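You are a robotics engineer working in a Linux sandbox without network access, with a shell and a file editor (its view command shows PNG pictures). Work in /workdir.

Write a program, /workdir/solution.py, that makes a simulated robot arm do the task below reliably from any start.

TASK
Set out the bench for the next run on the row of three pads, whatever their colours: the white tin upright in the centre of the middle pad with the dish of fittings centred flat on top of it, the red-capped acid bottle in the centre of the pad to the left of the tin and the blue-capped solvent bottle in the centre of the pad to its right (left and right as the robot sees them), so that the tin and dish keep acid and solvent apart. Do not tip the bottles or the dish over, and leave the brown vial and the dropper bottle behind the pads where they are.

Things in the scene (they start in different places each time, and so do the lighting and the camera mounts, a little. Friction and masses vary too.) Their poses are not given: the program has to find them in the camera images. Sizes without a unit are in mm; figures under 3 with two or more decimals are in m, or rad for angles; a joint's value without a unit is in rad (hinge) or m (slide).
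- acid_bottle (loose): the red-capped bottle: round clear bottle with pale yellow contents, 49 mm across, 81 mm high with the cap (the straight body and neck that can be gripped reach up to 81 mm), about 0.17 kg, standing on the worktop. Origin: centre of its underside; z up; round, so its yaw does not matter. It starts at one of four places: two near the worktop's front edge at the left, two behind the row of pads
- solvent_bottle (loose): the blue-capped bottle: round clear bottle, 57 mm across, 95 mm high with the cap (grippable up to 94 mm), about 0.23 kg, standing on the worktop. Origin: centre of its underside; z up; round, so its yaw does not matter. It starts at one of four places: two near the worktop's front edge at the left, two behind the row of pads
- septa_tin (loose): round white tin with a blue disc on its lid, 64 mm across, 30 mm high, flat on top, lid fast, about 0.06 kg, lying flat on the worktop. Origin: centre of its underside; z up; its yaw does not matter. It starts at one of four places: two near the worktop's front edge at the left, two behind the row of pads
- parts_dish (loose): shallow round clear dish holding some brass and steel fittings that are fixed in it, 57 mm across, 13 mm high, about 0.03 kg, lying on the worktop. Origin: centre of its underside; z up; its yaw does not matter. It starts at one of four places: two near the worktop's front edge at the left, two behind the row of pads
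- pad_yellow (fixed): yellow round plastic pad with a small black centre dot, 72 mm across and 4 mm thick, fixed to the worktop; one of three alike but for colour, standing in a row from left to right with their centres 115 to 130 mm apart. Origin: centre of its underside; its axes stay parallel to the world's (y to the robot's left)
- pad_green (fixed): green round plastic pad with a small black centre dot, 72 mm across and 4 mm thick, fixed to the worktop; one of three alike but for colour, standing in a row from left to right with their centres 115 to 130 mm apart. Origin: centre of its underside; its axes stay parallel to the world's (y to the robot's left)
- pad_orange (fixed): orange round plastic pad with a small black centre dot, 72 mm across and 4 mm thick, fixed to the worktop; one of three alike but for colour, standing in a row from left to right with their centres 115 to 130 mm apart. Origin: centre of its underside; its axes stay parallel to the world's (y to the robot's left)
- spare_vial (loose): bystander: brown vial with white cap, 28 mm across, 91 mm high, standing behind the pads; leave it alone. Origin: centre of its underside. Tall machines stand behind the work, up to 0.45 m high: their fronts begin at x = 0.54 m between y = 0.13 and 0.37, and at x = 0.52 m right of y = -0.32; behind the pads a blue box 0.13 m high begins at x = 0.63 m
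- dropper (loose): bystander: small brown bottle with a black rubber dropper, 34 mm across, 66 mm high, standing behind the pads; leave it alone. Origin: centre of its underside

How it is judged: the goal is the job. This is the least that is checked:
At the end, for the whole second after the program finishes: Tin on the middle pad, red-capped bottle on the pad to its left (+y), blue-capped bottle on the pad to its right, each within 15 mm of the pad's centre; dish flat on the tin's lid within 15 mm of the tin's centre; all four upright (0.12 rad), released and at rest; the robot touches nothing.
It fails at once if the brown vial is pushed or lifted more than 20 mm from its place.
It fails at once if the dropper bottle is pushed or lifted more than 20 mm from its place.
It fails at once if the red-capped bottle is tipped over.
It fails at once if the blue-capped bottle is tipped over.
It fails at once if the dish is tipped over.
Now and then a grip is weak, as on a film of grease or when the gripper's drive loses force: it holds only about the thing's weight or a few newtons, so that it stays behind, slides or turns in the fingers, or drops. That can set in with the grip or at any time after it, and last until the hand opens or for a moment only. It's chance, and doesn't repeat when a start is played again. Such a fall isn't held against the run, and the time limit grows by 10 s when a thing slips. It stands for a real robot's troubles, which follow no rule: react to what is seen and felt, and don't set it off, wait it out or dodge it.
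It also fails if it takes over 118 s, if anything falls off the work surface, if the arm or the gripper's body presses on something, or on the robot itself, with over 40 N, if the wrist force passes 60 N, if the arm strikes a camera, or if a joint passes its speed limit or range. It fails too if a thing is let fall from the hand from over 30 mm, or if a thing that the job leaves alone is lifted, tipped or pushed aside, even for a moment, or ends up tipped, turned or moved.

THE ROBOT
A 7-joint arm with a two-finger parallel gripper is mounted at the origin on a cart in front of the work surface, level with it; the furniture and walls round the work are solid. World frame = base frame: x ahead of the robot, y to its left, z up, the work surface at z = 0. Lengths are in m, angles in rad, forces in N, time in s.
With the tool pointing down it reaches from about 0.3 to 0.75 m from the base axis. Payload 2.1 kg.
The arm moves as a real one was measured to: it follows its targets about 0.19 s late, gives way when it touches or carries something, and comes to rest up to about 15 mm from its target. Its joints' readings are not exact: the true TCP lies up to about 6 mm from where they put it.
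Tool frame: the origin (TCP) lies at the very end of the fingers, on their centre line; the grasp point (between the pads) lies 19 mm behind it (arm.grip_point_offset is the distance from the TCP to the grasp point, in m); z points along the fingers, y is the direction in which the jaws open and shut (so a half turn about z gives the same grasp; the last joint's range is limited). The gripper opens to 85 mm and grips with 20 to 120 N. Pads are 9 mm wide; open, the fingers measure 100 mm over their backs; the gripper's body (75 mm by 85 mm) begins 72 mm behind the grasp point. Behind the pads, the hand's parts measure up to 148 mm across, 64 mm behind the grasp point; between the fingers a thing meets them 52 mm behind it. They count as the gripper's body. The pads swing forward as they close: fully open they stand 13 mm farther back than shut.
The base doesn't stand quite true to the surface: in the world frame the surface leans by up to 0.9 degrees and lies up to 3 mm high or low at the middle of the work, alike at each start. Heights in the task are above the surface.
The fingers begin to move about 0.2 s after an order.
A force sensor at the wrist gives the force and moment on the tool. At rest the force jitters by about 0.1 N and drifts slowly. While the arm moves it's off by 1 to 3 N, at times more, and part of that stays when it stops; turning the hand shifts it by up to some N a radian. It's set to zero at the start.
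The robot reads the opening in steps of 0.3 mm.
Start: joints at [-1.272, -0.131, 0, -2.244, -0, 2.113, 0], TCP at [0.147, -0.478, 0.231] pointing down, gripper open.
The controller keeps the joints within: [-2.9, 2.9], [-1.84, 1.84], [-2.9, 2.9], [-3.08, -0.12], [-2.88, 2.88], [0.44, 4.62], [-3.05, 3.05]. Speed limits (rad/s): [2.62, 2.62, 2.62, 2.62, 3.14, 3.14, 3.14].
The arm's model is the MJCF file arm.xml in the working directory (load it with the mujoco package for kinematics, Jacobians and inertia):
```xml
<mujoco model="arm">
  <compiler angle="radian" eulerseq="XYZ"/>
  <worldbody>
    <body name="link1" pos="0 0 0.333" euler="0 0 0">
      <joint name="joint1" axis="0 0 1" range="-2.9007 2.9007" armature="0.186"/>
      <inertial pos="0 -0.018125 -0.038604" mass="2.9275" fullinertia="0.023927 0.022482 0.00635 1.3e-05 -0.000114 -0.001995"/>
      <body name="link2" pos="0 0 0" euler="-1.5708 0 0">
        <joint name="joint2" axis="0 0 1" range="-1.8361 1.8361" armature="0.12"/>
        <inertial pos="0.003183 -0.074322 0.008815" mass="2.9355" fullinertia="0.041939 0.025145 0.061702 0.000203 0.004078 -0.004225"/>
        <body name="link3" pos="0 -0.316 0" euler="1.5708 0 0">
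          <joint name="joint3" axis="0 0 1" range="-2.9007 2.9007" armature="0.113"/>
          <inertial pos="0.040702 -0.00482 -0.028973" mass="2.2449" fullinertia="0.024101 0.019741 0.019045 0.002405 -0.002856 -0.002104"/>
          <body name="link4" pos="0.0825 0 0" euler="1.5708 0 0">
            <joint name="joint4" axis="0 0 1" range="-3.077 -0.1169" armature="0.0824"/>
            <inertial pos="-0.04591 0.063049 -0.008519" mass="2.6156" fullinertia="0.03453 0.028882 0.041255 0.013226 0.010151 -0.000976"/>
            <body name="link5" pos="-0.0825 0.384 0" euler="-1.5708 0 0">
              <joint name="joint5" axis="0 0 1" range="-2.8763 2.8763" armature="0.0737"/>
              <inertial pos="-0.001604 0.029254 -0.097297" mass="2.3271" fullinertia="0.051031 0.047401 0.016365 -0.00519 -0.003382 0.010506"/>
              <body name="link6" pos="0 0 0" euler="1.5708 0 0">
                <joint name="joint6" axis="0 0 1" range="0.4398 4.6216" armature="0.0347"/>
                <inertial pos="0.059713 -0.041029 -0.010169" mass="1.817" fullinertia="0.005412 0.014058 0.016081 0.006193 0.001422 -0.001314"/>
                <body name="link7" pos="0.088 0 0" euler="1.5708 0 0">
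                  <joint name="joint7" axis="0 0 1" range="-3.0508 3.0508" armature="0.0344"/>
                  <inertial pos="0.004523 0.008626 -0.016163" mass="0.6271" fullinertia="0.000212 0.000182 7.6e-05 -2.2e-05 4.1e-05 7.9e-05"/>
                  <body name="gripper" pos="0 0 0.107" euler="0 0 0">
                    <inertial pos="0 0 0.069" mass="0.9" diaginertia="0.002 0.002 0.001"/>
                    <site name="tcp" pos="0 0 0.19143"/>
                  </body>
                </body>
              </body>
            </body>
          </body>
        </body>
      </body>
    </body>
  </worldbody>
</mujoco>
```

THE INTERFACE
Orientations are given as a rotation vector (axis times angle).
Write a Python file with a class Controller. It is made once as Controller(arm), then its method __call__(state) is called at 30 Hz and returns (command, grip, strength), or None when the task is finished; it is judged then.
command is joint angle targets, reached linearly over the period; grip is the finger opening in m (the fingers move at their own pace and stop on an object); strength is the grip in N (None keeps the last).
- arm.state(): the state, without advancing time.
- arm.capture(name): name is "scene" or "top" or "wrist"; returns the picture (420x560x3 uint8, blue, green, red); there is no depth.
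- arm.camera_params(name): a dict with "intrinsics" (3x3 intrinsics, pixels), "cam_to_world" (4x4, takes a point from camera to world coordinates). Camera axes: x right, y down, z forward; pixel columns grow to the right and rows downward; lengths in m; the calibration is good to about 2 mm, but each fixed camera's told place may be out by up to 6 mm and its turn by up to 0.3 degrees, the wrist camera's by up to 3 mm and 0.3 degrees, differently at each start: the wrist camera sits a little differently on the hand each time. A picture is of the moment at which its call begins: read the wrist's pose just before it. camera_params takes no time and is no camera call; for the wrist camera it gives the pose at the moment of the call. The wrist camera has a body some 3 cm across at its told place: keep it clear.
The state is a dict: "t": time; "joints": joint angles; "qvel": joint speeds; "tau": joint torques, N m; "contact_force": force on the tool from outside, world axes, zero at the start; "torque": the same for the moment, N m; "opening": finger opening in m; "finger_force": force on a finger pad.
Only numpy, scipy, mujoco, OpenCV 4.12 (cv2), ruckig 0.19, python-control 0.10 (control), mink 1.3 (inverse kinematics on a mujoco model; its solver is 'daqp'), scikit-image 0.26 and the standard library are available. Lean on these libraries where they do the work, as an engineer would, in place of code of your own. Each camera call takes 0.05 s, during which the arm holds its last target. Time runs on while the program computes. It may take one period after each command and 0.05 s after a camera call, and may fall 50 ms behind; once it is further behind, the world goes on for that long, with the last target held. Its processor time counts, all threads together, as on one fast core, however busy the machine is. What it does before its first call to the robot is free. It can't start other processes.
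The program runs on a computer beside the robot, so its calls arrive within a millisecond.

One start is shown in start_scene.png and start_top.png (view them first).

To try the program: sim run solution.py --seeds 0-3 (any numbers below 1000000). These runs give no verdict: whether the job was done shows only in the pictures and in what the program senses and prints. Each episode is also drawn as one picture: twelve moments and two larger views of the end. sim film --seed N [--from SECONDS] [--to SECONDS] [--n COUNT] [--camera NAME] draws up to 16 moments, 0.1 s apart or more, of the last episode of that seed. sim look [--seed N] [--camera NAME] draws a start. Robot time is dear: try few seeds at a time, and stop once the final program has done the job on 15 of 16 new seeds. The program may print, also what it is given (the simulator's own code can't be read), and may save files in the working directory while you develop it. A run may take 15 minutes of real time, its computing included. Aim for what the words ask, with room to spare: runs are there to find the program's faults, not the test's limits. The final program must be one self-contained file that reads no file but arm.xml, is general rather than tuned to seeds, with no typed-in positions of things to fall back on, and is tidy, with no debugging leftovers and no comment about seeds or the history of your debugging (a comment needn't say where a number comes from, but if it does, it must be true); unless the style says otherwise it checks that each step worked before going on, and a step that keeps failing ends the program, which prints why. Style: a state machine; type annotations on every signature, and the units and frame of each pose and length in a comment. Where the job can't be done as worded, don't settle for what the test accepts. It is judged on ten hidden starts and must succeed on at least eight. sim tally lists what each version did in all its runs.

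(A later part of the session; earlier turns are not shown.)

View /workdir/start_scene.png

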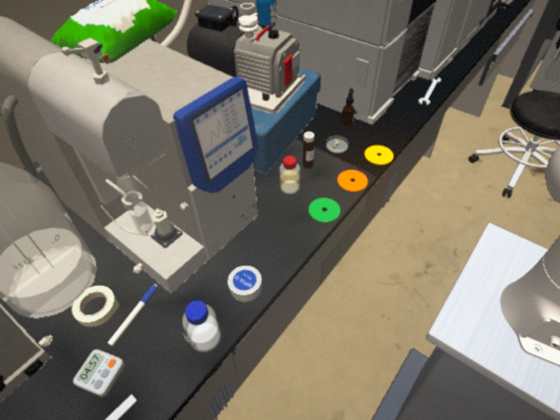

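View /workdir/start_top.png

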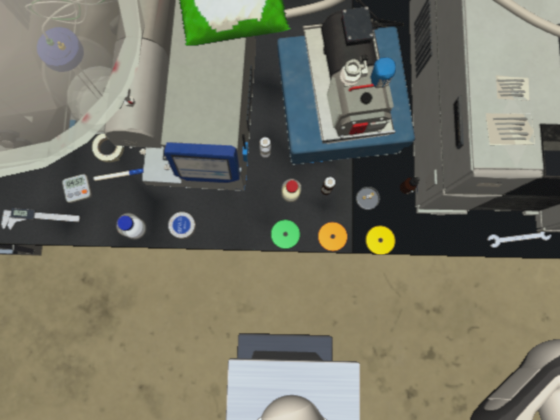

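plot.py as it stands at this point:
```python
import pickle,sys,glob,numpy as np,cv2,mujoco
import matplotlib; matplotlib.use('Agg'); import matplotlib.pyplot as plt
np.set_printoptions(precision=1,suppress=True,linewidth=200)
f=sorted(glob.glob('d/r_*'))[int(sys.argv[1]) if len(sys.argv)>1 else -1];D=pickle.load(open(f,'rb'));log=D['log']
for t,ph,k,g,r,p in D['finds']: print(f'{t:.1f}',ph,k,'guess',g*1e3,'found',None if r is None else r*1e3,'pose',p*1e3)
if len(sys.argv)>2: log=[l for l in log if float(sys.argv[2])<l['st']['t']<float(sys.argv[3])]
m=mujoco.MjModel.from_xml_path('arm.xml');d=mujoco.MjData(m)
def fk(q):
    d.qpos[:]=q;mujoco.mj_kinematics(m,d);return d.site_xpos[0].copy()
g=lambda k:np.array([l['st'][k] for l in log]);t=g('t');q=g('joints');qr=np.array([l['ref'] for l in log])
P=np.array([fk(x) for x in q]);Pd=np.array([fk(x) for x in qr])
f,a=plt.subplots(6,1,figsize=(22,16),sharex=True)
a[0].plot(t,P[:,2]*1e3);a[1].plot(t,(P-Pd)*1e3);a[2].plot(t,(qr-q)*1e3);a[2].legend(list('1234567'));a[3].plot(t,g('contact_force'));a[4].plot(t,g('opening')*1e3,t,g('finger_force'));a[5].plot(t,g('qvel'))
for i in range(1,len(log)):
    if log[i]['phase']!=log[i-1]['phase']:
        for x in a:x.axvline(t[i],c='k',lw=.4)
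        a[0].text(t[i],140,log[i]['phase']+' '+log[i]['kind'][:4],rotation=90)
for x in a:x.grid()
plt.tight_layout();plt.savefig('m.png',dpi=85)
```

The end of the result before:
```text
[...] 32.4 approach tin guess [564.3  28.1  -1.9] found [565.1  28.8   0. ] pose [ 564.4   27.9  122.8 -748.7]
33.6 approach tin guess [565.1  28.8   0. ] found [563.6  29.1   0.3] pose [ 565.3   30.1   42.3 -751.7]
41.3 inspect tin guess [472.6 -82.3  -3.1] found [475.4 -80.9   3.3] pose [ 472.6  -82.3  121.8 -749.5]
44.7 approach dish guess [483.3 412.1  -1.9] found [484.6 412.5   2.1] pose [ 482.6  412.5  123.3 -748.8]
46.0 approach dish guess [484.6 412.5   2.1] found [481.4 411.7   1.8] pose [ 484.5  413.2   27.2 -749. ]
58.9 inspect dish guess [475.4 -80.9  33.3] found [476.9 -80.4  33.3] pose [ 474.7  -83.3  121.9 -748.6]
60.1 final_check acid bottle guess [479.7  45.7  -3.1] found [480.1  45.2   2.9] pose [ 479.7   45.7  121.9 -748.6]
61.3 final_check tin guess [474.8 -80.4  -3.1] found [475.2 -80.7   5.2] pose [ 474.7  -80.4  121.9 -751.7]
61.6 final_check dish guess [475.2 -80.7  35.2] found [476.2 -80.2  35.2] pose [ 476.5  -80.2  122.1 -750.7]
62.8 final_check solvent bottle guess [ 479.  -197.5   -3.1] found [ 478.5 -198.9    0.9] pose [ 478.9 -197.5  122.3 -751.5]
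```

```bash
cd /workdir; cat > ends.py <<'E'
import pickle,glob,numpy as np,cv2,sys
rows=[]
for f in sorted(glob.glob('d/r_*'))[-int(sys.argv[1]):]:
    D=pickle.load(open(f,'rb'));L=[l for l in D['log'] if l['phase']=='carry']
    print(f,{k:(round(min(l['st']['finger_force'] for l in L if l['kind']==k)),round(1e3*np.ptp([l['st']['opening'] for l in L if l['kind']==k]),1)) for k in {l['kind'] for l in L}})
    I=[cv2.imdecode(i['im'],1) for i in D['ims'] if i['phase']=='final_check' and i['n']=='wrist'][:4]
    I+= [np.zeros((420,560,3),'u1')]*(4-len(I))
    rows.append(np.hstack([cv2.resize(i[130:310,200:400],None,fx=2,fy=2,interpolation=cv2.INTER_CUBIC) for i in I]))
cv2.imwrite('m.png',np.vstack(rows))
E
python ends.py 4; python plot.py >/dev/null; cp m.png m2.png; python ends.py 4 >/dev/null
```

View /workdir/m.png

View /workdir/pics/film_13_9.png

```text
d/r_1799220981.pk {'solvent bottle': (42, np.float64(0.0)), 'tin': (44, np.float64(0.0)), 'acid bottle': (41, np.float64(0.3)), 'dish': (43, np.float64(0.0))}
d/r_1799220994.pk {'solvent bottle': (42, np.float64(0.0)), 'tin': (44, np.float64(0.0)), 'acid bottle': (41, np.float64(0.0)), 'dish': (22, np.float64(0.8))}
d/r_1799221014.pk {'solvent bottle': (42, np.float64(0.3)), 'tin': (44, np.float64(0.0)), 'dish': (44, np.float64(0.0)), 'acid bottle': (41, np.float64(0.0))}
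d/r_1799221020.pk {'solvent bottle': (42, np.float64(0.0)), 'tin': (44, np.float64(0.0)), 'dish': (43, np.float64(0.0)), 'acid bottle': (41, np.float64(0.0))}
```

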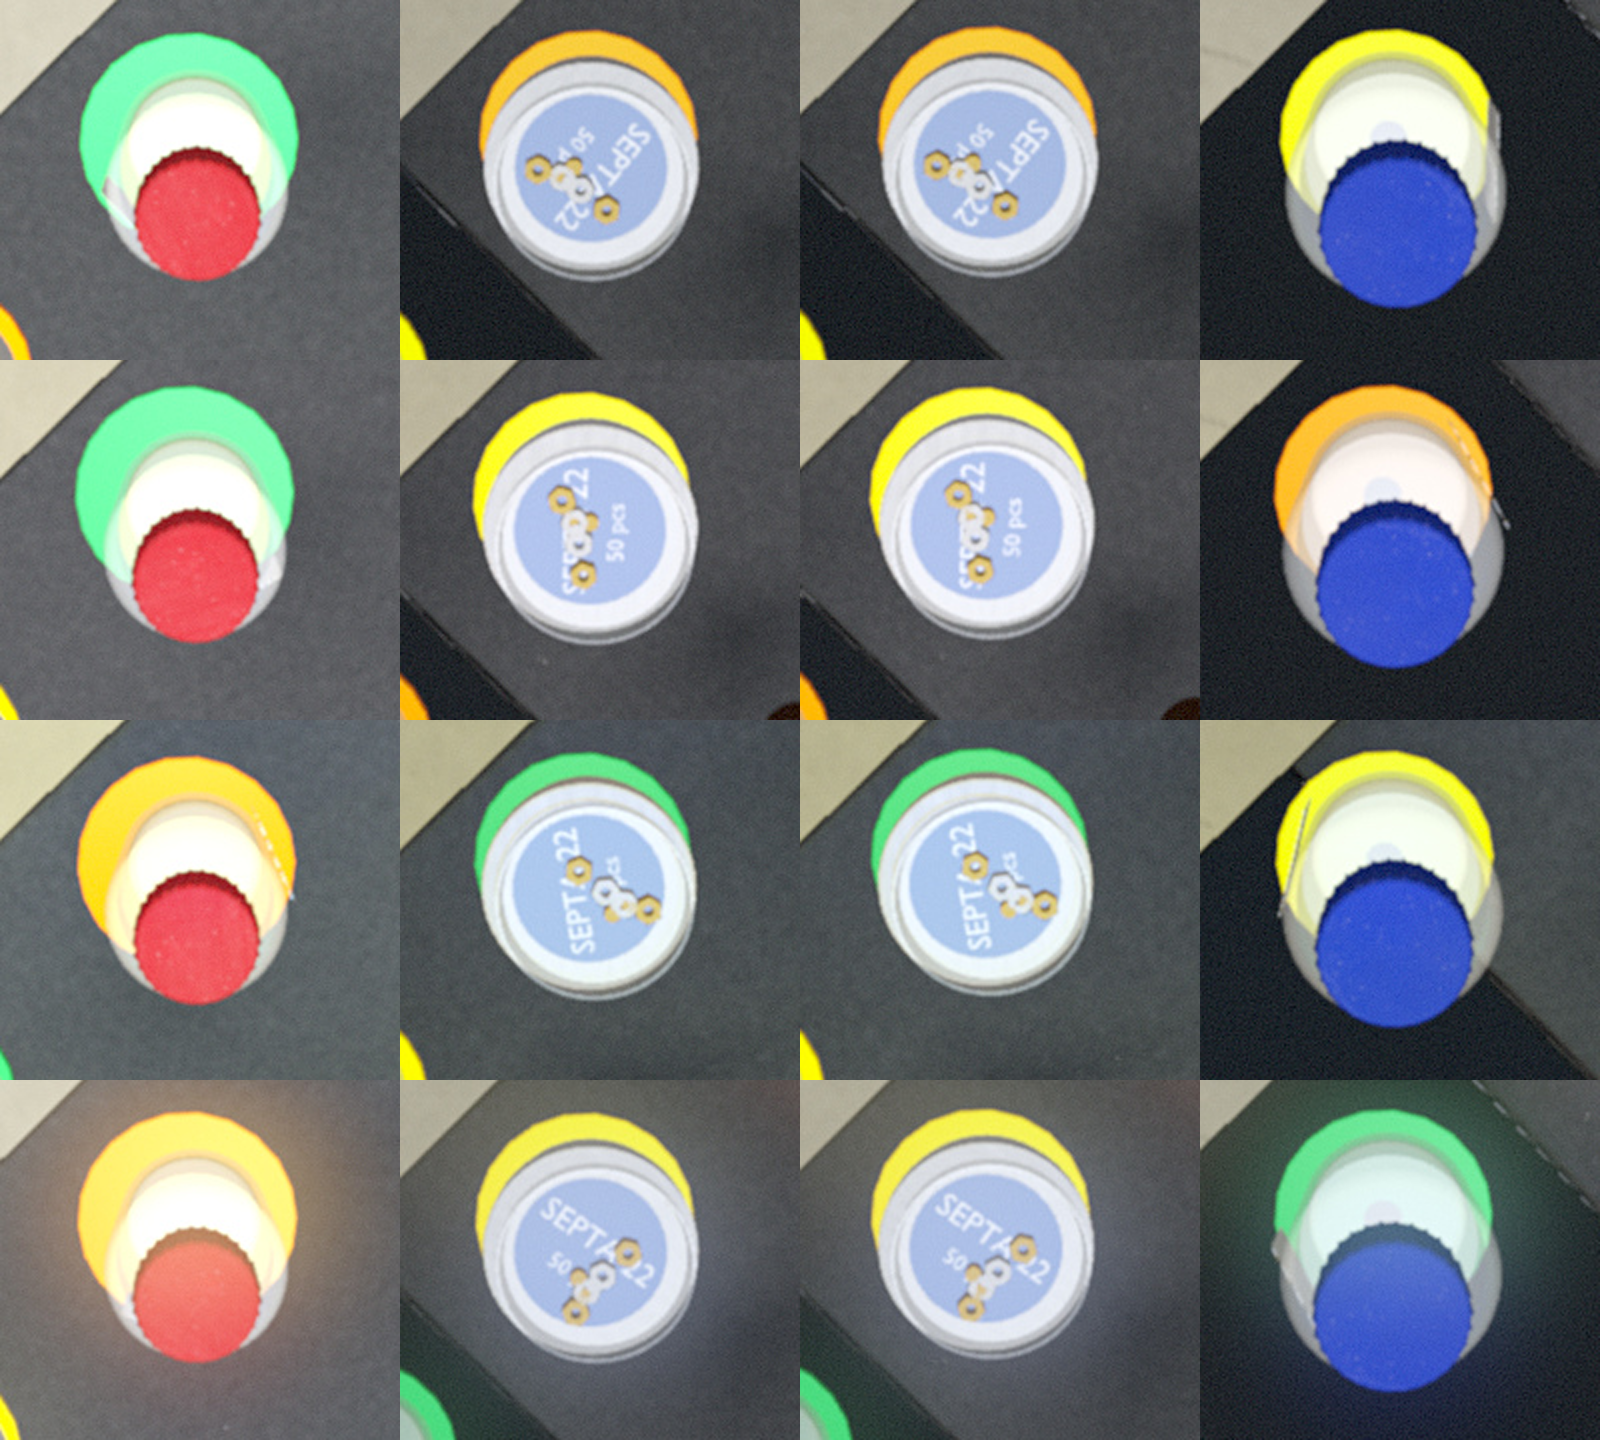

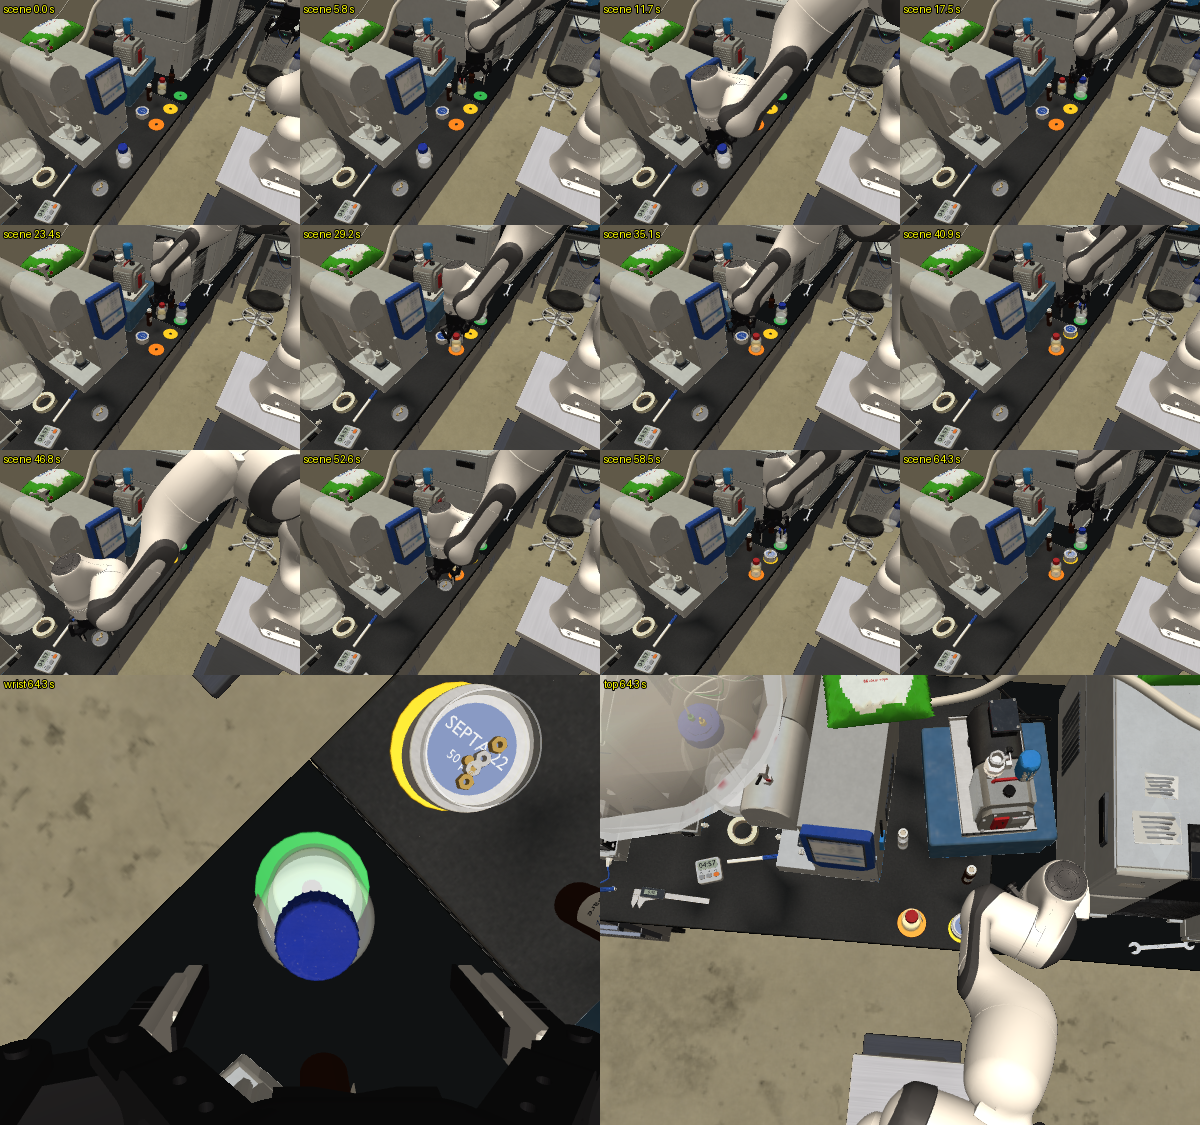

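```bash
cd /workdir; python plot.py -3 38 48 >/dev/null
cat > inject.py <<'E'


_Dev = Controller
class Controller(_Dev):
    PLAN = PLAN_HERE
    def __init__(s, arm):
        super().__init__(arm); s.t0=None; s.plan=dict(s.PLAN); s.until=-1
    def __call__(s, st):
        r=super().__call__(st)
        if r is None: return r
        if s.phase!='carry': s.t0=None
        elif s.t0 is None: s.t0=st['t']
        k=s.kind.name
        if s.t0 is not None and k in s.plan and st['t']>s.t0+s.plan[k][0]:
            s.until=st['t']+s.plan.pop(k)[1]; print('INJECT',k,round(st['t'],2),np.round(s.pose*1e3))
        if st['t']<s.until and s.grip<0.01: r=(r[0],2*s.kind.radius+0.001,r[2])
        return r
E
cat solution.py devtail.py inject.py | sed "s/PLAN_HERE/{'solvent bottle':(2.2,1.0),'dish':(1.5,0.3),'tin':(0.2,0.3)}/" > inj.py; sim run inj.py --seeds 8-9
```

View /workdir/m.png

```text
seed 8: ran (89.72 s, 0.28 s of it while the program computed)
  peaks (forces smoothed over 0.04 s; joint_speed as a share of its limit): {'wrist_N': 13.89, 'joint_speed': 0.32}
  printed:
    INJECT solvent bottle 14.07 [ 467.  121.   53. -600.]
     14.3 s: the solvent bottle slipped: the grip lost its force
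     17.0 s: the solvent bottle is 239.7 mm from its goal
     27.0 s: the solvent bottle is 1.6 mm from its goal
    INJECT tin 33.4 [ 478.  403.    8. -749.]
     33.7 s: the tin slipped: the jaws moved
     35.9 s: the tin is 411.9 mm from its goal
     47.2 s: the tin is 2.7 mm from its goal
     60.3 s: the acid bottle is 0.3 mm from its goal
    INJECT dish 68.52 [ 544.   -1.   14. -602.]
     68.8 s: the dish slipped: the jaws moved
     72.9 s: the dish is 93.6 mm from its goal
     84.3 s: the dish is 1.5 mm from its goal
     85.5 s: the acid bottle is 0.3 mm from its goal
     86.7 s: the tin is 2.0 mm from its goal
     87.1 s: the dish is 1.6 mm from its goal
     88.3 s: the solvent bottle is 2.6 mm from its goal
     88.3 s: the bench is set out
    d/r_1799221285.pk
seed 9: ran (97.49 s, 0.33 s of it while the program computed)
  peaks (forces smoothed over 0.04 s; joint_speed as a share of its limit): {'wrist_N': 10.93, 'joint_speed': 0.43}
  printed:
    INJECT solvent bottle 14.05 [ 463.  139.   54. -451.]
     14.3 s: the solvent bottle slipped: the grip lost its force
     17.0 s: the solvent bottle is 307.7 mm from its goal
     21.6 s: the solvent bottle slipped: it moved in the hand
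     24.3 s: the solvent bottle is 307.7 mm from its goal
     35.0 s: the solvent bottle is 2.1 mm from its goal
     47.2 s: the acid bottle is 2.3 mm from its goal
    INJECT tin 51.58 [ 564.   30.    6. -751.]
     51.9 s: the tin slipped: the jaws moved
     54.5 s: the tin is 134.4 mm from its goal
     64.5 s: the tin is 2.8 mm from its goal
    INJECT dish 74.22 [ 473.  335.   16. -751.]
     74.5 s: the dish slipped: the jaws moved
     77.6 s: the dish is 395.6 mm from its goal
     92.1 s: the dish is 1.6 mm from its goal
     93.3 s: the acid bottle is 2.7 mm from its goal
     94.5 s: the tin is 2.7 mm from its goal
     94.9 s: the dish is 1.5 mm from its goal
     96.0 s: the solvent bottle is 4.5 mm from its goal
     96.0 s: the bench is set out
    d/r_1799221293.pk
seed 8 drawn, picture: /workdir/pics/film_15_8.png
seed 9 drawn, picture: /workdir/pics/film_15_9.png
2 run
```

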